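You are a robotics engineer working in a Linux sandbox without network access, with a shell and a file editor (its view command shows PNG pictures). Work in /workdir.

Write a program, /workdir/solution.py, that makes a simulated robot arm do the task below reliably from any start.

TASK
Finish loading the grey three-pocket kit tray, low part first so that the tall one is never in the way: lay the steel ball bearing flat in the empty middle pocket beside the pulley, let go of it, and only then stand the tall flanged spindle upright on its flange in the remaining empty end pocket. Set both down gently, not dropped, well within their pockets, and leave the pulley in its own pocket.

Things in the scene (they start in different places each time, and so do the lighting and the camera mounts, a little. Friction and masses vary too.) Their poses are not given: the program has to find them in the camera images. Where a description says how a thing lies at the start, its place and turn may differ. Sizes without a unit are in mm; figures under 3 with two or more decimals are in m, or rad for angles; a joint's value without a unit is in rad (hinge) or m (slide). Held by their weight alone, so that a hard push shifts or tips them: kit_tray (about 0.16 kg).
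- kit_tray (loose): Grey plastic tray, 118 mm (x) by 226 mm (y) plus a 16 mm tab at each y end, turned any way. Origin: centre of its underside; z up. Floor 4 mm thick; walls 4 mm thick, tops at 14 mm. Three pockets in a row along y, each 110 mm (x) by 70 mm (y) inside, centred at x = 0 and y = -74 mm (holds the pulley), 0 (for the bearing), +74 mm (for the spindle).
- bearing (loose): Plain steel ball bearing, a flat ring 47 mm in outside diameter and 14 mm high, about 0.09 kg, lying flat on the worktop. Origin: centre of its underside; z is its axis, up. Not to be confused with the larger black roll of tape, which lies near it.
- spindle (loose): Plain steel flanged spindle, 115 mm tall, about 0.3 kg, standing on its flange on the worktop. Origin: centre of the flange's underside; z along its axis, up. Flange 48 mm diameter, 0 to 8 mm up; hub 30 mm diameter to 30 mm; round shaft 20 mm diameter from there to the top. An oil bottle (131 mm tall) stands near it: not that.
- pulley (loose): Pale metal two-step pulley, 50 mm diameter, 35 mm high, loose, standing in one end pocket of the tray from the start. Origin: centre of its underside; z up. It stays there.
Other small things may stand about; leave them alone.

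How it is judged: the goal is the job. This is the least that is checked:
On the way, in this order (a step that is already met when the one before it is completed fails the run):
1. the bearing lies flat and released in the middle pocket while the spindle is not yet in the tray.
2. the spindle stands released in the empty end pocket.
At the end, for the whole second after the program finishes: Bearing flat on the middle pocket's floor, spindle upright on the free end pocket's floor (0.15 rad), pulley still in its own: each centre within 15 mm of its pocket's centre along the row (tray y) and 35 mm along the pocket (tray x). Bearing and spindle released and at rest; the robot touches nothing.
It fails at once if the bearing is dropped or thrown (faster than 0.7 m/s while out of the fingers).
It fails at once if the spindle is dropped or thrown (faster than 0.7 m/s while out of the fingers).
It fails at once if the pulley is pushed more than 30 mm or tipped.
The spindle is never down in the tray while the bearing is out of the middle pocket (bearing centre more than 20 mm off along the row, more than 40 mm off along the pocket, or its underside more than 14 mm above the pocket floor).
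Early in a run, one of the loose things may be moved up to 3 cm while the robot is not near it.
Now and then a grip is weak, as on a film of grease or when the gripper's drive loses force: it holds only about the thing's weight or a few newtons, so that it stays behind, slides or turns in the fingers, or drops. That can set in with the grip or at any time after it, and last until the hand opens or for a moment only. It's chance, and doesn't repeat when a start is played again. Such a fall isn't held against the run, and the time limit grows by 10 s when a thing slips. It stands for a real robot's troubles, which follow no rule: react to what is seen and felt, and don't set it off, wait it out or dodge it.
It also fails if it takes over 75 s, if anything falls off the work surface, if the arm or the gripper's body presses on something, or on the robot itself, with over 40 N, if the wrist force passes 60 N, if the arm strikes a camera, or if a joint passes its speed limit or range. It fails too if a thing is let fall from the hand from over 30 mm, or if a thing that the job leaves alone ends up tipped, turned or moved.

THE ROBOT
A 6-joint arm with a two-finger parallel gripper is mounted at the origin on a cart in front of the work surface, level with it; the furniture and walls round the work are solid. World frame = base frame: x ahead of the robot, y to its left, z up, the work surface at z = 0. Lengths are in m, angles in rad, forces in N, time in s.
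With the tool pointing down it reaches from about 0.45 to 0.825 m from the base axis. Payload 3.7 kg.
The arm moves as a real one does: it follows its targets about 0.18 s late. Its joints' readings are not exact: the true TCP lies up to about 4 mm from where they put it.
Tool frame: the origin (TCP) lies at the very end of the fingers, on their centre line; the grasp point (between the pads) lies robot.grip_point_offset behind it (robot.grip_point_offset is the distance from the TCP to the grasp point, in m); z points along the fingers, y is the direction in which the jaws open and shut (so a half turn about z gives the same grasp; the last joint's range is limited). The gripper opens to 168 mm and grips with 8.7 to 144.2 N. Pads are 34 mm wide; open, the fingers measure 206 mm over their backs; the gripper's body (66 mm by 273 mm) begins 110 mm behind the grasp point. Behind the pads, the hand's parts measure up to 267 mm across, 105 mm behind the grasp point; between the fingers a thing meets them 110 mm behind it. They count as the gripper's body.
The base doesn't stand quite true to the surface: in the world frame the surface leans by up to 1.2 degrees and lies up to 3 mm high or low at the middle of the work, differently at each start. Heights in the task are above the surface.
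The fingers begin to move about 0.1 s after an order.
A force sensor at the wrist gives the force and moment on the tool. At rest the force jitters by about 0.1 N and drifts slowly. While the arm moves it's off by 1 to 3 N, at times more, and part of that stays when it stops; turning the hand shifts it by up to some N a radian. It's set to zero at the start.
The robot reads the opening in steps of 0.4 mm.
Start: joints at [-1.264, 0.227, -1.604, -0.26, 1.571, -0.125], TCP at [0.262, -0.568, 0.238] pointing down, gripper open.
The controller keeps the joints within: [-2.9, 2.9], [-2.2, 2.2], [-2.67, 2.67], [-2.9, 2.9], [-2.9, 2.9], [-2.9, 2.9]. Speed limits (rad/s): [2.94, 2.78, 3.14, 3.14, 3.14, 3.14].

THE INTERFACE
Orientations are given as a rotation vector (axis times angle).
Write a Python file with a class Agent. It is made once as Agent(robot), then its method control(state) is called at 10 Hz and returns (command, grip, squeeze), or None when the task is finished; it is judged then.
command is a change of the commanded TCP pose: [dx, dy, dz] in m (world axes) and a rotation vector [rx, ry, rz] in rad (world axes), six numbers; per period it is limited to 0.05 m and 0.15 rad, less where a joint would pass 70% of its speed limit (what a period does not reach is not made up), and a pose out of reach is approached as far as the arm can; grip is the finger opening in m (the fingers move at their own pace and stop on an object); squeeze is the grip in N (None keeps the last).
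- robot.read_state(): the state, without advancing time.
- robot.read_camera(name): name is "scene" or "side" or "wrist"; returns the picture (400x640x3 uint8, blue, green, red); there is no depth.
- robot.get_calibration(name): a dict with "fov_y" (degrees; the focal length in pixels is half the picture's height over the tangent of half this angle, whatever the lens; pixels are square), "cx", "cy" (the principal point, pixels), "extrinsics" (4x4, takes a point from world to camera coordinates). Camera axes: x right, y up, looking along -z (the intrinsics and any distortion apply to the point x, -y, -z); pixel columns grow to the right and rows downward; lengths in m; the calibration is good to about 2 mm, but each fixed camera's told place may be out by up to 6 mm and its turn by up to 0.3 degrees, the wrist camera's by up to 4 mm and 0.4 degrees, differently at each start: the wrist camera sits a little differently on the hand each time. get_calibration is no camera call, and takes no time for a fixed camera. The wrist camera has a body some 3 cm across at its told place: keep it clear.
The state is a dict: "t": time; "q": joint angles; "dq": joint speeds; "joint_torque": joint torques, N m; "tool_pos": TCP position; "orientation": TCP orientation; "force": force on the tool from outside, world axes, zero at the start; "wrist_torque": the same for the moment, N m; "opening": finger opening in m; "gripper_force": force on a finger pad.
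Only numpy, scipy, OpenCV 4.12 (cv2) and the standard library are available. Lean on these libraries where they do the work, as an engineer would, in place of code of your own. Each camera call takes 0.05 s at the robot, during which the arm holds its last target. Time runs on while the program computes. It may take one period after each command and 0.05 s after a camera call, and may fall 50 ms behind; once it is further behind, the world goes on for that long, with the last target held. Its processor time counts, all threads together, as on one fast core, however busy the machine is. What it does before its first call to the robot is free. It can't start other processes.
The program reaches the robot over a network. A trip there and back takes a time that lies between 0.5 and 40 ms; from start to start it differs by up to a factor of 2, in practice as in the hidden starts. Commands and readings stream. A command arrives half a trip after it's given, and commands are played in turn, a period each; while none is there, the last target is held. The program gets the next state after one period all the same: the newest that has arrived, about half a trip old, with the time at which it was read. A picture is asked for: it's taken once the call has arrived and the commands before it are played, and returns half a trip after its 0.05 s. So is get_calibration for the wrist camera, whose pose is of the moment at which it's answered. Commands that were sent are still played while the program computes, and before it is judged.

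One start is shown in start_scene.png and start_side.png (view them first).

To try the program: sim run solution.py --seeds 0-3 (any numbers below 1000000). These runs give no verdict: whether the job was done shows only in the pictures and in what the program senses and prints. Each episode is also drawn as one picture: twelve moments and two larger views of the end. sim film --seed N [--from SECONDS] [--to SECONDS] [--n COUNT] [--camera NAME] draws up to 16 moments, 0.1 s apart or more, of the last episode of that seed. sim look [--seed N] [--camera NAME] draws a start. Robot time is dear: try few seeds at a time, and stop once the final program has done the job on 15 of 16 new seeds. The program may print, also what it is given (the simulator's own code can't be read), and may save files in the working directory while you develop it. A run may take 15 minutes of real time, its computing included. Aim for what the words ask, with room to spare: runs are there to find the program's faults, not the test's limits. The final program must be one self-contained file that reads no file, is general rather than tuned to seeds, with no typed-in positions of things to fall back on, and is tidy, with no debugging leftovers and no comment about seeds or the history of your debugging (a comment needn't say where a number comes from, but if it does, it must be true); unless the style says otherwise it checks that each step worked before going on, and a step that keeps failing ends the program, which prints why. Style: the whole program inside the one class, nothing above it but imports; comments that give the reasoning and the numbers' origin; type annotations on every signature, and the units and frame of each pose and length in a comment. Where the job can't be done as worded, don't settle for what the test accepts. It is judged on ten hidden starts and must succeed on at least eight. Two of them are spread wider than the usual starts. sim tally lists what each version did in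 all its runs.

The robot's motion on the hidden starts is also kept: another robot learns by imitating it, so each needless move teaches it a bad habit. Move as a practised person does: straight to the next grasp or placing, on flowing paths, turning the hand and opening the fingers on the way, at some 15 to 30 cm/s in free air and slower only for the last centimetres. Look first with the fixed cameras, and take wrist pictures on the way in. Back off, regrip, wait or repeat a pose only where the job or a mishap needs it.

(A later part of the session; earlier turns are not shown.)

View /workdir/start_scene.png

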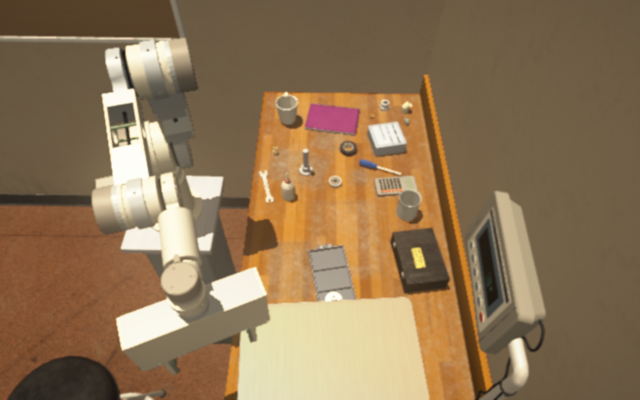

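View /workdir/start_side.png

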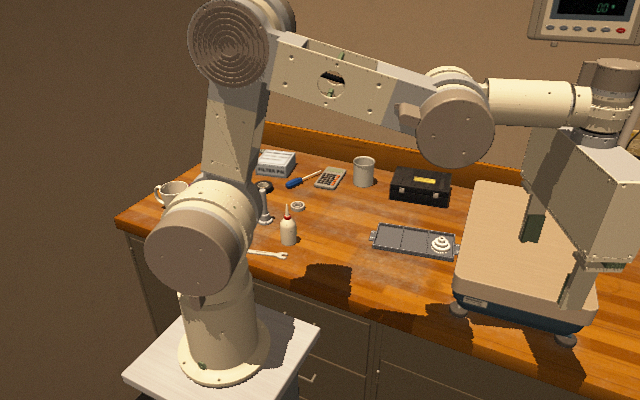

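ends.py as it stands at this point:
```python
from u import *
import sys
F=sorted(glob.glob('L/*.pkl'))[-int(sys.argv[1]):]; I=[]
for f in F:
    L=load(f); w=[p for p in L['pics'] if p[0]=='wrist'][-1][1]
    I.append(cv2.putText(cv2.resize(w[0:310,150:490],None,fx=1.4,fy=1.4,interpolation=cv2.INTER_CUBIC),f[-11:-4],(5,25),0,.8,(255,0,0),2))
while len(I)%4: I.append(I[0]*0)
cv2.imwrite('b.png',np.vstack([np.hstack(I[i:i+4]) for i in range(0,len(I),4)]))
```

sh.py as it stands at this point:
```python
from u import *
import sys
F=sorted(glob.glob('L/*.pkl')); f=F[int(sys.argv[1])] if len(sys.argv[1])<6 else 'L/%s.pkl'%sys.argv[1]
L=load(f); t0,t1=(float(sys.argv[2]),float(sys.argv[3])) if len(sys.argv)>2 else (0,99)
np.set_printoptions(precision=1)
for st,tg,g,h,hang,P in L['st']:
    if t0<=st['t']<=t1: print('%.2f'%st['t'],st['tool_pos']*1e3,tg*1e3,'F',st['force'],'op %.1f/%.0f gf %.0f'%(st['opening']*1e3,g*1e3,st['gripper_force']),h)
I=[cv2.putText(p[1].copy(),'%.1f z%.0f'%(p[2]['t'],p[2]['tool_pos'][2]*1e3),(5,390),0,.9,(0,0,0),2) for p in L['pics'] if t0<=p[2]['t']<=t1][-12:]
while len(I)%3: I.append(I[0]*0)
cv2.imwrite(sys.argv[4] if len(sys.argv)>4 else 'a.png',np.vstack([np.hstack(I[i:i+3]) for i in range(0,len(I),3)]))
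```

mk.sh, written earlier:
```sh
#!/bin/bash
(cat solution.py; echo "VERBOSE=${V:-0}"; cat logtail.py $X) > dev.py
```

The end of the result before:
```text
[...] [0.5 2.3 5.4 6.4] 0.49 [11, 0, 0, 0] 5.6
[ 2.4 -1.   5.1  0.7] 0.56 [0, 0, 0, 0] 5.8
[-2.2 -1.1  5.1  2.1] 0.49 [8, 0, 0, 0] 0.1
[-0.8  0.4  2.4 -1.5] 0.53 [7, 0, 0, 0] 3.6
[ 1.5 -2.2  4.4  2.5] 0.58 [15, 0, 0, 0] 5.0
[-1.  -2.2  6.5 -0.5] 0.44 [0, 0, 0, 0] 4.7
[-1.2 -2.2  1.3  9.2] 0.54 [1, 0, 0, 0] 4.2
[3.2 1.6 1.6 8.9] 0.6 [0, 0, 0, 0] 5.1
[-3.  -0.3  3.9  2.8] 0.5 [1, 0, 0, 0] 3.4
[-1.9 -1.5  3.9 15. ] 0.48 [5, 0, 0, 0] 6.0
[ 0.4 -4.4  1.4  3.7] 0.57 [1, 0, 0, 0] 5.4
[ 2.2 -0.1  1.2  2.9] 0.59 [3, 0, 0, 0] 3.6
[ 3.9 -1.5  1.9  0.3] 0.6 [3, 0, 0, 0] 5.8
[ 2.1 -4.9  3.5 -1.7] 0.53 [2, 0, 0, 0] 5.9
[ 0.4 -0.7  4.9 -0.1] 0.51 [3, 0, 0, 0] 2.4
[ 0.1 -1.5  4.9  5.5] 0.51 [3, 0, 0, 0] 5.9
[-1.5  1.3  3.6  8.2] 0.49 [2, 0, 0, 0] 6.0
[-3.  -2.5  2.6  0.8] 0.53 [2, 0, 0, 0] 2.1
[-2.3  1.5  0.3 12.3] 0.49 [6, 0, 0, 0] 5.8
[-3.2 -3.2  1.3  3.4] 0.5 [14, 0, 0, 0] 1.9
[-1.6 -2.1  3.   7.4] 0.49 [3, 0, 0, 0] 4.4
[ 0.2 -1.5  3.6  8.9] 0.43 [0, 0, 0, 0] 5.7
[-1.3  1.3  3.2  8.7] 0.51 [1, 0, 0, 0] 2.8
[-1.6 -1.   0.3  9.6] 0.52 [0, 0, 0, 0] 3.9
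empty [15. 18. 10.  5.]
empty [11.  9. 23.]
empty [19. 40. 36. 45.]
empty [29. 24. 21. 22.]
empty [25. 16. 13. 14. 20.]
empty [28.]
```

```bash
cd /workdir; ./mk.sh; sim run dev.py --seeds 2-9 | grep -v drawn; python3 ends.py 8
```

View /workdir/b.png

```text
seed 2: ran (12.37 s, 0.53 s of it while the program computed)
  peaks (forces smoothed over 0.04 s; joint_speed as a share of its limit): {'wrist_N': 6.84, 'joint_speed': 0.29}
  printed:
    LOG 1799224685716
     touch 5.4 dz 4.0 fz 11.0
     touch 5.4 dz 4.0 fz 11.0
     off bearing [-243.8 -404.2    3.5] hang [ 0.1 -0.  -4.2] vote 13.8
    At 5.7 s the bearing was not seen sitting in its pocket.
     off bearing [-243.8 -404.2    3.6] hang [ 0.1 -0.  -4.2] vote 13.8
     touch 6.6 dz 3.6 fz 8.7
     touch 6.6 dz 3.6 fz 8.7
     off bearing [-243.7 -404.3    3.7] hang [-0.7  0.  -3. ] vote 13.8
    At 6.9 s the bearing was not seen sitting in its pocket.
     off bearing [-243.8 -404.3    3.6] hang [-0.7  0.  -3. ] vote 13.8
     touch 7.8 dz 3.6 fz 9.2
     touch 7.8 dz 3.6 fz 9.2
     off bearing [-244.2 -403.9    3.5] hang [-0.7 -0.  -3.7] vote 13.8
    At 8.1 s the bearing was not seen sitting in its pocket.
     off bearing [-244.2 -404.     3.5] hang [-0.7 -0.  -3.7] vote 13.8
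     touch 9.0 dz 3.5 fz 10.7
     touch 9.0 dz 3.5 fz 10.7
     off bearing [-244.3 -403.9    3.8] hang [-0.5 -0.  -3.3] vote 13.8
    At 9.3 s the bearing was not seen sitting in its pocket.
     off bearing [-244.3 -403.9    3.7] hang [-0.5 -0.  -3.3] vote 13.8
     touch 10.2 dz 3.7 fz 10.6
     touch 10.2 dz 3.7 fz 10.6
     off bearing [-244.6 -403.7    3.7] hang [-0.6 -0.  -3.4] vote 13.8
    At 10.5 s the bearing was not seen sitting in its pocket.
    Stopped: 5 tries did not get the bearing into its pocket.
    END t=10.9
seed 3: ran (11.97 s, 0.49 s of it while the program computed)
  peaks (forces smoothed over 0.04 s; joint_speed as a share of its limit): {'wrist_N': 51.53, 'joint_speed': 0.22}
  printed:
    LOG 1799224685706
     touch 4.9 dz 0.6 fz 11.8
     touch 4.9 dz 0.6 fz 11.8
     off bearing [195.6 178.   -0.9] hang [-0.4  0.  -4. ] vote 11.5
    At 5.2 s the bearing was not seen sitting in its pocket.
     off bearing [195.6 178.   -1. ] hang [-0.4  0.  -4. ] vote 11.5
     touch 6.2 dz -1.0 fz 9.3
     touch 6.2 dz -1.0 fz 9.3
     off bearing [195.8 177.7  -0.9] hang [-0.4 -0.  -3.6] vote 11.5
    At 6.5 s the bearing was not seen sitting in its pocket.
     off bearing [195.8 177.8  -1. ] hang [-0.4 -0.  -3.6] vote 11.5
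     touch 7.4 dz -1.0 fz 6.9
     touch 7.4 dz -1.0 fz 6.9
     off bearing [195.7 177.2  -0.9] hang [-0.3 -0.  -3.6] vote 11.5
    At 7.7 s the bearing was not seen sitting in its pocket.
     off bearing [195.7 177.3  -1. ] hang [-0.3 -0.  -3.6] vote 11.5
     touch 8.6 dz -1.0 fz 8.8
     touch 8.6 dz -1.0 fz 8.8
     off bearing [195.6 176.8  -1.1] hang [-0.3 -0.  -3.6] vote 11.5
    At 8.9 s the bearing was not seen sitting in its pocket.
     off bearing [195.6 176.8  -0.9] hang [-0.3 -0.  -3.6] vote 11.5
     touch 9.8 dz -0.9 fz 9.3
     touch 9.8 dz -0.9 fz 9.3
     off bearing [195.4 176.1  -1. ] hang [-0.3 -0.  -3.6] vote 11.5
    At 10.1 s the bearing was not seen sitting in its pocket.
    Stopped: 5 tries did not get the bearing into its pocket.
    END t=10.5
seed 4: ran (12.97 s, 0.58 s of it while the program computed)
  peaks (forces smoothed over 0.04 s; joint_speed as a share of its limit): {'wrist_N': 10.05, 'joint_speed': 0.27}
  printed:
    LOG 1799224685700
     touch 5.8 dz -3.2 fz 11.6
     touch 5.8 dz -3.2 fz 11.6
     off bearing [-102.  -380.3   -2. ] hang [-0.3 -0.  -4.1] vote 9.1
    At 6.1 s the bearing was not seen sitting in its pocket.
     off bearing [-102.  -380.3   -1.9] hang [-0.3 -0.  -4.1] vote 9.1
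     touch 7.2 dz -1.9 fz 12.0
     touch 7.2 dz -1.9 fz 12.0
     off bearing [-101.9 -380.3   -2.1] hang [-0.   0.  -2.7] vote 9.1
    At 7.5 s the bearing was not seen sitting in its pocket.
     off bearing [-101.9 -380.3   -2.1] hang [-0.   0.  -2.7] vote 9.1
     touch 8.4 dz -2.1 fz 12.0
     touch 8.4 dz -2.1 fz 12.0
     off bearing [-102.1 -380.3   -2. ] hang [-0.4 -0.  -3.4] vote 9.1
    At 8.7 s the bearing was not seen sitting in its pocket.
     off bearing [-102.1 -380.2   -1.9] hang [-0.4 -0.  -3.4] vote 9.1
     touch 9.6 dz -1.9 fz 11.8
     touch 9.6 dz -1.9 fz 11.8
     off bearing [-101.7 -380.4   -2.2] hang [-0.2  0.  -2.8] vote 9.1
    At 9.9 s the bearing was not seen sitting in its pocket.
     off bearing [-101.7 -380.3   -2. ] hang [-0.2  0.  -2.8] vote 9.1
     touch 10.8 dz -2.0 fz 12.1
     touch 10.8 dz -2.0 fz 12.1
     off bearing [-102.1 -380.3   -2. ] hang [-0.4 -0.  -3.4] vote 9.1
    At 11.1 s the bearing was not seen sitting in its pocket.
    Stopped: 5 tries did not get the bearing into its pocket.
    END t=11.5
seed 5: ran (12.36 s, 0.57 s of it while the program computed)
  peaks (forces smoothed over 0.04 s; joint_speed as a share of its limit): {'wrist_N': 40.72, 'joint_speed': 0.28}
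  printed:
    LOG 1799224685696
     touch 5.2 dz 7.8 fz 10.5
     touch 5.2 dz 7.8 fz 10.5
     off bearing [-409.7   50.8    6.8] hang [-0.4  0.  -3.9] vote 10.9
    At 5.5 s the bearing was not seen sitting in its pocket.
     off bearing [-409.7   50.7    6.6] hang [-0.4  0.  -3.9] vote 10.9
     touch 6.5 dz 6.6 fz 11.4
     touch 6.5 dz 6.6 fz 11.4
     off bearing [-411.4   51.     6.4] hang [-0.6 -0.  -3.5] vote 10.9
    At 6.8 s the bearing was not seen sitting in its pocket.
     off bearing [-411.3   51.     6.4] hang [-0.6 -0.  -3.5] vote 10.9
     touch 7.8 dz 6.4 fz 14.5
     touch 7.8 dz 6.4 fz 14.5
     off bearing [-412.5   51.2    6.4] hang [-0.8 -0.  -3.7] vote 10.9
    At 8.1 s the bearing was not seen sitting in its pocket.
     off bearing [-412.6   51.2    6.6] hang [-0.8 -0.  -3.7] vote 10.9
     touch 9.0 dz 6.6 fz 13.1
     touch 9.0 dz 6.6 fz 13.1
     off bearing [-413.    51.2    6.4] hang [-0.6 -0.  -3.6] vote 10.9
    At 9.3 s the bearing was not seen sitting in its pocket.
     off bearing [-413.1   51.3    6.6] hang [-0.6 -0.  -3.6] vote 10.9
     touch 10.2 dz 6.6 fz 12.5
     touch 10.2 dz 6.6 fz 12.5
     off bearing [-413.2   51.3    6.2] hang [-0.6 -0.  -3.6] vote 10.9
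    At 10.5 s the bearing was not seen sitting in its pocket.
    Stopped: 5 tries did not get the bearing into its pocket.
    END t=10.9
seed 6: stopped at 6.06 s: the force at the wrist passed 60 N (6.06 s, 0.66 s of it while the program computed)
  peaks (forces smoothed over 0.04 s; joint_speed as a share of its limit): {'wrist_N': 71.12, 'joint_speed': 0.49}
  printed:
    LOG 1799224716140
     touch 4.9 dz -7.0 fz 7.5
     touch 4.9 dz -7.0 fz 7.5
     off bearing [ 48.  222.8  -7.8] hang [ 0. -0. -4.] vote 12.6
    At 5.2 s the bearing was not seen sitting in its pocket.
     off bearing [ 48.  222.9  -8. ] hang [ 0. -0. -4.] vote 12.6
seed 7: stopped at 6.93 s: the force at the wrist passed 60 N (6.93 s, 0.58 s of it while the program computed)
  peaks (forces smoothed over 0.04 s; joint_speed as a share of its limit): {'wrist_N': 61.99, 'joint_speed': 0.22}
  printed:
    LOG 1799224719468
     touch 5.2 dz 7.1 fz 12.7
     touch 5.2 dz 7.1 fz 12.7
     off bearing [-420.4 -115.1    6.5] hang [-0.9 -0.  -3.9] vote 11.0
    At 5.5 s the bearing was not seen sitting in its pocket.
     off bearing [-420.4 -115.1    6.6] hang [-0.9 -0.  -3.9] vote 11.0
     touch 6.4 dz 6.6 fz 10.8
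     touch 6.4 dz 6.6 fz 10.8
     off bearing [-419.7 -115.     6.5] hang [ 0.1 -0.  -3. ] vote 11.0
    At 6.8 s the bearing was not seen sitting in its pocket.
seed 8: ran (12.57 s, 0.52 s of it while the program computed)
  peaks (forces smoothed over 0.04 s; joint_speed as a share of its limit): {'wrist_N': 6.79, 'joint_speed': 0.25}
  printed:
    LOG 1799224723906
     touch 5.5 dz -5.7 fz 11.8
     touch 5.5 dz -5.7 fz 11.8
     off bearing [418.3 -74.5  -4.4] hang [-0.4  0.  -4.2] vote 10.1
    At 5.8 s the bearing was not seen sitting in its pocket.
     off bearing [418.4 -74.6  -4.2] hang [-0.4  0.  -4.2] vote 10.1
     touch 6.8 dz -4.2 fz 9.2
     touch 6.8 dz -4.2 fz 9.2
     off bearing [417.7 -75.   -4.1] hang [ 0.3  0.  -3.1] vote 10.1
    At 7.1 s the bearing was not seen sitting in its pocket.
     off bearing [417.7 -74.9  -4.2] hang [ 0.3  0.  -3.1] vote 10.1
     touch 8.0 dz -4.2 fz 10.0
     touch 8.0 dz -4.2 fz 10.0
     off bearing [417.  -75.4  -4.2] hang [ 0.2  0.  -3.4] vote 10.1
    At 8.3 s the bearing was not seen sitting in its pocket.
     off bearing [416.9 -75.3  -4.3] hang [ 0.2  0.  -3.4] vote 10.1
     touch 9.2 dz -4.3 fz 9.8
     touch 9.2 dz -4.3 fz 9.8
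     off bearing [416.3 -75.7  -4.2] hang [ 0.2  0.  -3.3] vote 10.1
    At 9.5 s the bearing was not seen sitting in its pocket.
     off bearing [416.3 -75.6  -4.3] hang [ 0.2  0.  -3.3] vote 10.1
     touch 10.4 dz -4.3 fz 9.6
     touch 10.4 dz -4.3 fz 9.6
     off bearing [415.7 -76.   -4.2] hang [ 0.2  0.  -3.4] vote 10.1
    At 10.7 s the bearing was not seen sitting in its pocket.
    Stopped: 5 tries did not get the bearing into its pocket.
    END t=11.1
seed 9: ran (12.03 s, 0.5 s of it while the program computed)
  peaks (forces smoothed over 0.04 s; joint_speed as a share of its limit): {'wrist_N': 6.32, 'joint_speed': 0.23}
  printed:
    LOG 1799224724531
     touch 5.1 dz -6.4 fz 9.8
     touch 5.1 dz -6.4 fz 9.8
     off bearing [331.4 -58.3  -5.2] hang [-0.8  0.  -4.3] vote 11.5
    At 5.4 s the bearing was not seen sitting in its pocket.
     off bearing [331.4 -58.4  -5.2] hang [-0.8  0.  -4.3] vote 11.5
     touch 6.3 dz -5.2 fz 7.7
     touch 6.3 dz -5.2 fz 7.7
     off bearing [330.9 -58.8  -5.1] hang [ 0.3  0.  -3.3] vote 11.5
    At 6.6 s the bearing was not seen sitting in its pocket.
     off bearing [330.9 -58.7  -5.2] hang [ 0.3  0.  -3.3] vote 11.5
     touch 7.5 dz -5.2 fz 9.0
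     touch 7.5 dz -5.2 fz 9.0
     off bearing [330.3 -58.8  -5.4] hang [-0.1  0.  -3.5] vote 11.5
    At 7.8 s the bearing was not seen sitting in its pocket.
     off bearing [330.3 -58.9  -5.2] hang [-0.1  0.  -3.5] vote 11.5
     touch 8.7 dz -5.2 fz 9.8
     touch 8.7 dz -5.2 fz 9.8
     off bearing [329.7 -58.9  -5.2] hang [-0.2  0.  -3.5] vote 11.5
    At 9.0 s the bearing was not seen sitting in its pocket.
     off bearing [329.7 -59.   -5.2] hang [-0.2  0.  -3.5] vote 11.5
     touch 9.9 dz -5.2 fz 9.8
     touch 9.9 dz -5.2 fz 9.8
     off bearing [329.1 -59.   -5.2] hang [-0.3  0.  -3.6] vote 11.5
    At 10.2 s the bearing was not seen sitting in its pocket.
    Stopped: 5 tries did not get the bearing into its pocket.
    END t=10.6
8 run
```

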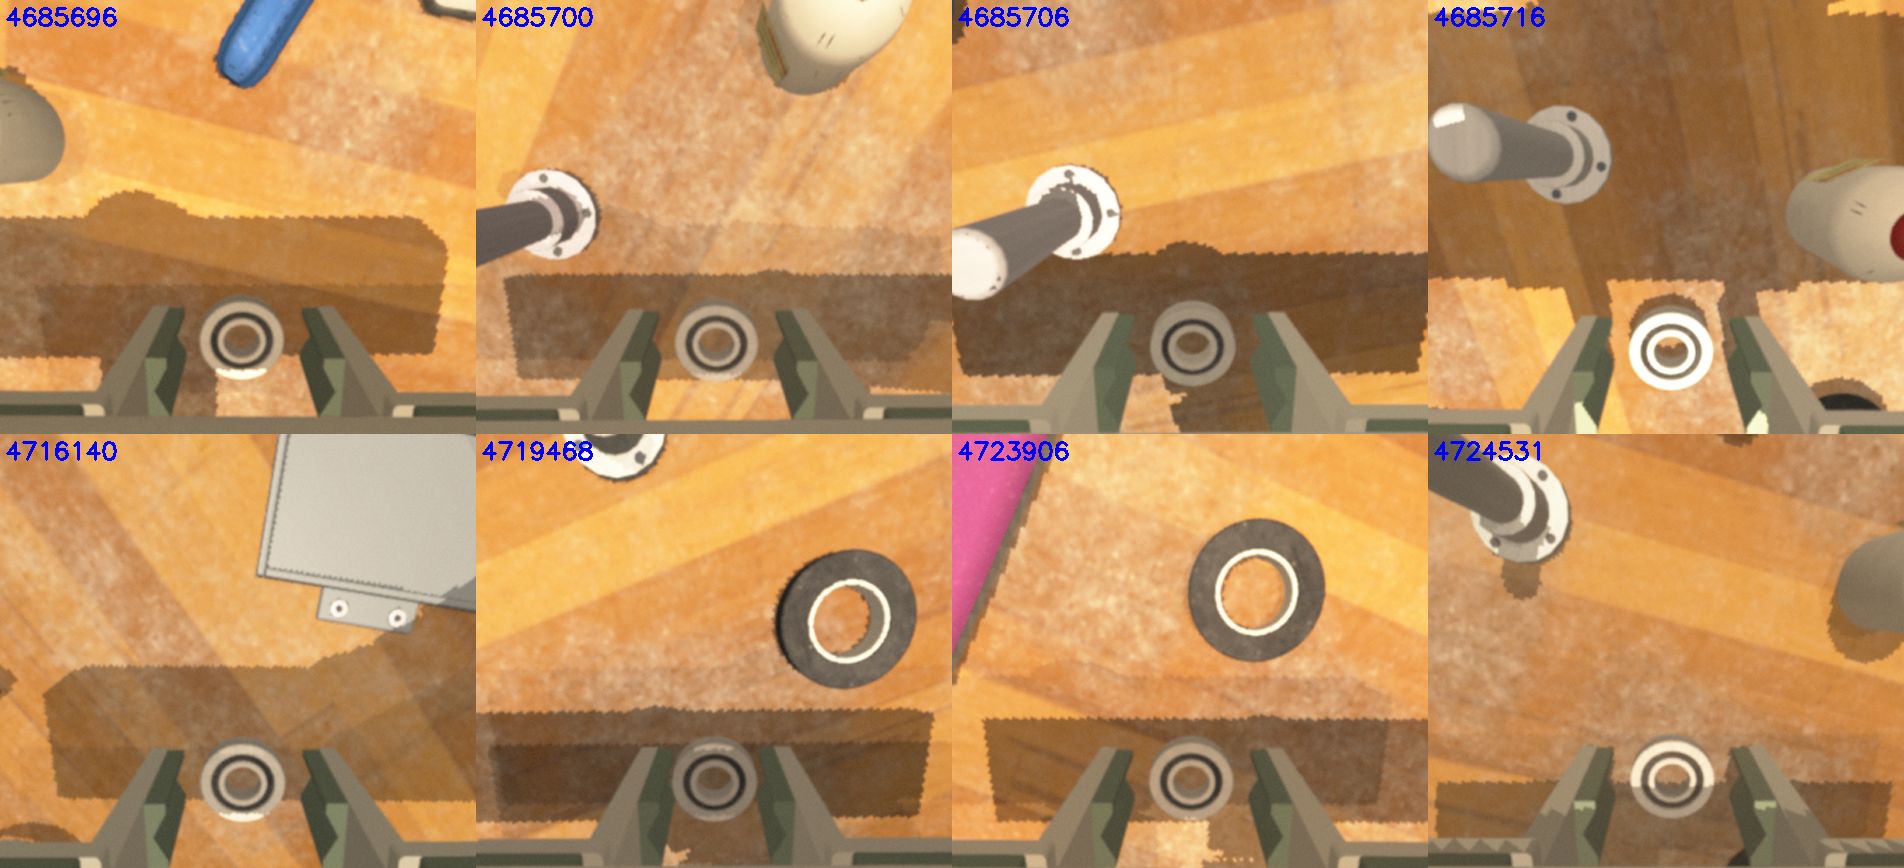

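```bash
cd /workdir; python3 sh.py 1799224716140 4.2 7; echo; python3 sh.py 1799224719468 5.9 7;echo; python3 sh.py 1799224685706 4.4 6.5
```

```text
4.28 [669.1  -0.4  35.2] [  668.4     1.6     4.9 -2197.6] F [1.  0.4 0.3] op 68.1/68 gf 0 None
4.38 [668.9   0.5  22. ] [  668.4     1.6     1.7 -2197.6] F [ 1.  -0.1  0.1] op 68.1/68 gf 0 None
4.48 [667.8   0.8  10.7] [  668.4     1.6     0.2 -2197.6] F [ 0.8 -1.3 -1.6] op 68.1/68 gf 0 None
4.58 [667.6   1.    4.4] [  668.4     1.6    -1.3 -2197.6] F [ 0.1 -1.6 -0.3] op 68.1/0 gf 0 None
4.68 [668.3   1.    2.4] [  668.4     1.6    -1.3 -2197.6] F [ 0.1 -1.4  0. ] op 68.1/0 gf 0 None
4.78 [669.    1.    1.6] [  668.4     1.6    -1.3 -2197.6] F [ 0.5 -1.4  0.5] op 59.5/0 gf 0 None
4.88 [669.1   1.1   0.7] [  668.4     1.6     0.7 -2197.6] F [-2.6 -0.1  7.5] op 45.6/56 gf 51 None
4.98 [669.2   1.1   0.5] [  668.4     1.6     0.7 -2197.6] F [-1.4 -1.2  5.3] op 46.4/56 gf 10 None
5.08 [668.8   1.1   0.2] [  668.4     1.6     0.7 -2197.6] F [ 0.5 -1.3 -0.2] op 53.5/56 gf 0 None
5.18 [668.4   1.2   0.4] [  668.4     1.4     0.5 -2197.6] F [ 0.3 -1.3 -0.3] op 55.7/68 gf 0 None
5.34 [668.5   1.2   1. ] [  668.4     1.4     0.5 -2197.6] F [ 0.3 -1.1 -0. ] op 56.1/68 gf 0 None
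5.44 [668.5   1.2   1. ] [  668.4     1.4     0.5 -2197.6] F [ 0.3 -0.9  0.3] op 64.0/68 gf 0 None
5.54 [668.5   1.2   1. ] [  669.2     2.      0.7 -2197.6] F [ 0.2 -1.   0.3] op 67.7/68 gf 0 None
5.71 [668.5   1.2   1. ] [  669.2     2.     -0.8 -2197.6] F [ 0.3 -1.   0.3] op 68.1/68 gf 0 None
5.81 [668.3   1.2   0.9] [  669.2     2.     -2.3 -2197.6] F [-0.4 -1.2  0. ] op 68.1/0 gf 0 None
5.91 [668.8   1.4   0.8] [  669.2     2.     -2.3 -2197.6] F [ 0.5 -1.   0.4] op 68.1/0 gf 0 None
6.01 [668.9   1.5  -0.5] [  669.2     2.     -2.3 -2197.6] F [ 0.5 -0.9 -0.2] op 59.5/0 gf 0 None

6.03 [453.1 199.6   4.5] [ 453.5  199.5    3.  -363.2] F [-0.6  0.4  0.3] op 68.1/68 gf 0 None
6.13 [453.1 199.6   4.6] [ 453.5  199.5    1.5 -363.2] F [-0.4  0.7  0.5] op 68.1/0 gf 0 None
6.23 [453.3 199.5   4.5] [ 453.5  199.5    1.5 -363.2] F [-0.9  0.8  0.4] op 68.1/0 gf 0 None
6.33 [453.5 199.4   3.5] [ 453.5  199.5    1.5 -363.2] F [-0.6  0.6  0.6] op 58.3/0 gf 0 None
6.43 [453.5 199.7   2.5] [ 453.5  199.5    2.5 -363.2] F [-3.3  3.5 10.8] op 46.0/56 gf 51 None
6.53 [453.6 199.6   2.4] [ 453.5  199.5    2.5 -363.2] F [-18.4  -6.3  28.4] op 46.4/56 gf 31 None
6.63 [453.4 199.    2.5] [ 453.5  199.5    2.5 -363.2] F [-25.7 -11.2  32.7] op 47.5/56 gf 16 None
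6.73 [453.2 198.5   2.5] [ 453.5  199.5    2.5 -363.2] F [-24.8 -11.8  28.3] op 48.6/56 gf 14 None
6.83 [453.2 198.4   2.5] [ 453.2  198.4    2.5 -361. ] F [-24.5 -11.6  27.8] op 49.0/56 gf 14 None

4.43 [485.2 143.9  13.4] [ 485.2  144.1   -0.7 -199.4] F [-0.6  0.1 -0.4] op 68.1/68 gf 0 None
4.53 [484.4 143.8   5.2] [ 485.2  144.1   -2.2 -199.4] F [-1.1  0.2 -2.1] op 68.1/68 gf 0 None
4.63 [484.5 143.8   1.6] [ 485.2  144.1   -3.7 -199.4] F [-0.9  0.5 -1.1] op 68.1/0 gf 0 None
4.73 [485.6 143.9   0.9] [ 485.2  144.1   -3.7 -199.4] F [-0.6  0.2 -0.3] op 68.1/0 gf 0 None
4.83 [485.9 144.   -0.2] [ 485.2  144.1   -3.7 -199.4] F [-0.7  0.8 -0.4] op 59.5/0 gf 0 None
4.93 [485.6 143.9  -1.7] [ 485.2  144.1   -1.7 -199.4] F [-5.1 -1.4 11.8] op 46.0/56 gf 50 None
5.03 [485.8 143.9  -1.8] [ 485.2  144.1   -1.7 -199.4] F [-2.5 -0.5  8.3] op 46.4/56 gf 10 None
5.13 [485.3 143.9  -1.9] [ 485.2  144.1   -1.7 -199.4] F [-0.2 -0.3 -0.7] op 53.5/56 gf 0 None
5.23 [485.3 143.9  -1.2] [ 485.3  144.    -1.4 -199.2] F [-0.5 -0.2 -0.6] op 55.7/68 gf 0 None
5.39 [485.3 143.9  -0.7] [ 485.3  144.    -1.4 -199.2] F [-0.5  0.1 -0.5] op 56.1/68 gf 0 None
5.49 [485.1 143.8  -0.8] [ 485.3  144.    -1.4 -199.2] F [-0.3  0.  -0.8] op 64.0/68 gf 0 None
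5.59 [485.1 143.7  -0.7] [ 485.9  143.5   -2.3 -199.2] F [-0.2  0.1 -0.6] op 67.7/68 gf 0 None
5.76 [485.2 143.5  -0.6] [ 485.9  143.5   -3.8 -199.2] F [ 0.   0.2 -0.4] op 68.1/68 gf 0 None
5.86 [485.5 143.3  -0.7] [ 485.9  143.5   -5.3 -199.2] F [-0.3 -0.1 -0.6] op 68.1/0 gf 0 None
5.96 [486.1 143.2  -1.4] [ 485.9  143.5   -5.3 -199.2] F [-0.  -0.2 -0.3] op 68.1/0 gf 0 None
6.06 [485.9 143.1  -3.2] [ 485.9  143.5   -5.3 -199.2] F [-0.8 -0.1 -0. ] op 59.5/0 gf 0 None
6.16 [486.4 144.2  -3.7] [ 485.9  143.5   -3.7 -199.2] F [-2.1  5.6  9.3] op 46.0/56 gf 51 None
6.26 [486.5 144.   -3.8] [ 485.9  143.5   -3.7 -199.2] F [-11.2   0.4  18.8] op 46.4/56 gf 20 None
6.36 [486.3 142.1  -3.6] [ 485.9  143.5   -3.7 -199.2] F [-31.6 -13.1  35.2] op 50.5/56 gf 18 None
6.46 [486.2 141.2  -3.2] [ 486.   142.4   -3.5 -198.5] F [-0.1 -0.8  1.7] op 54.2/68 gf 0 None
```

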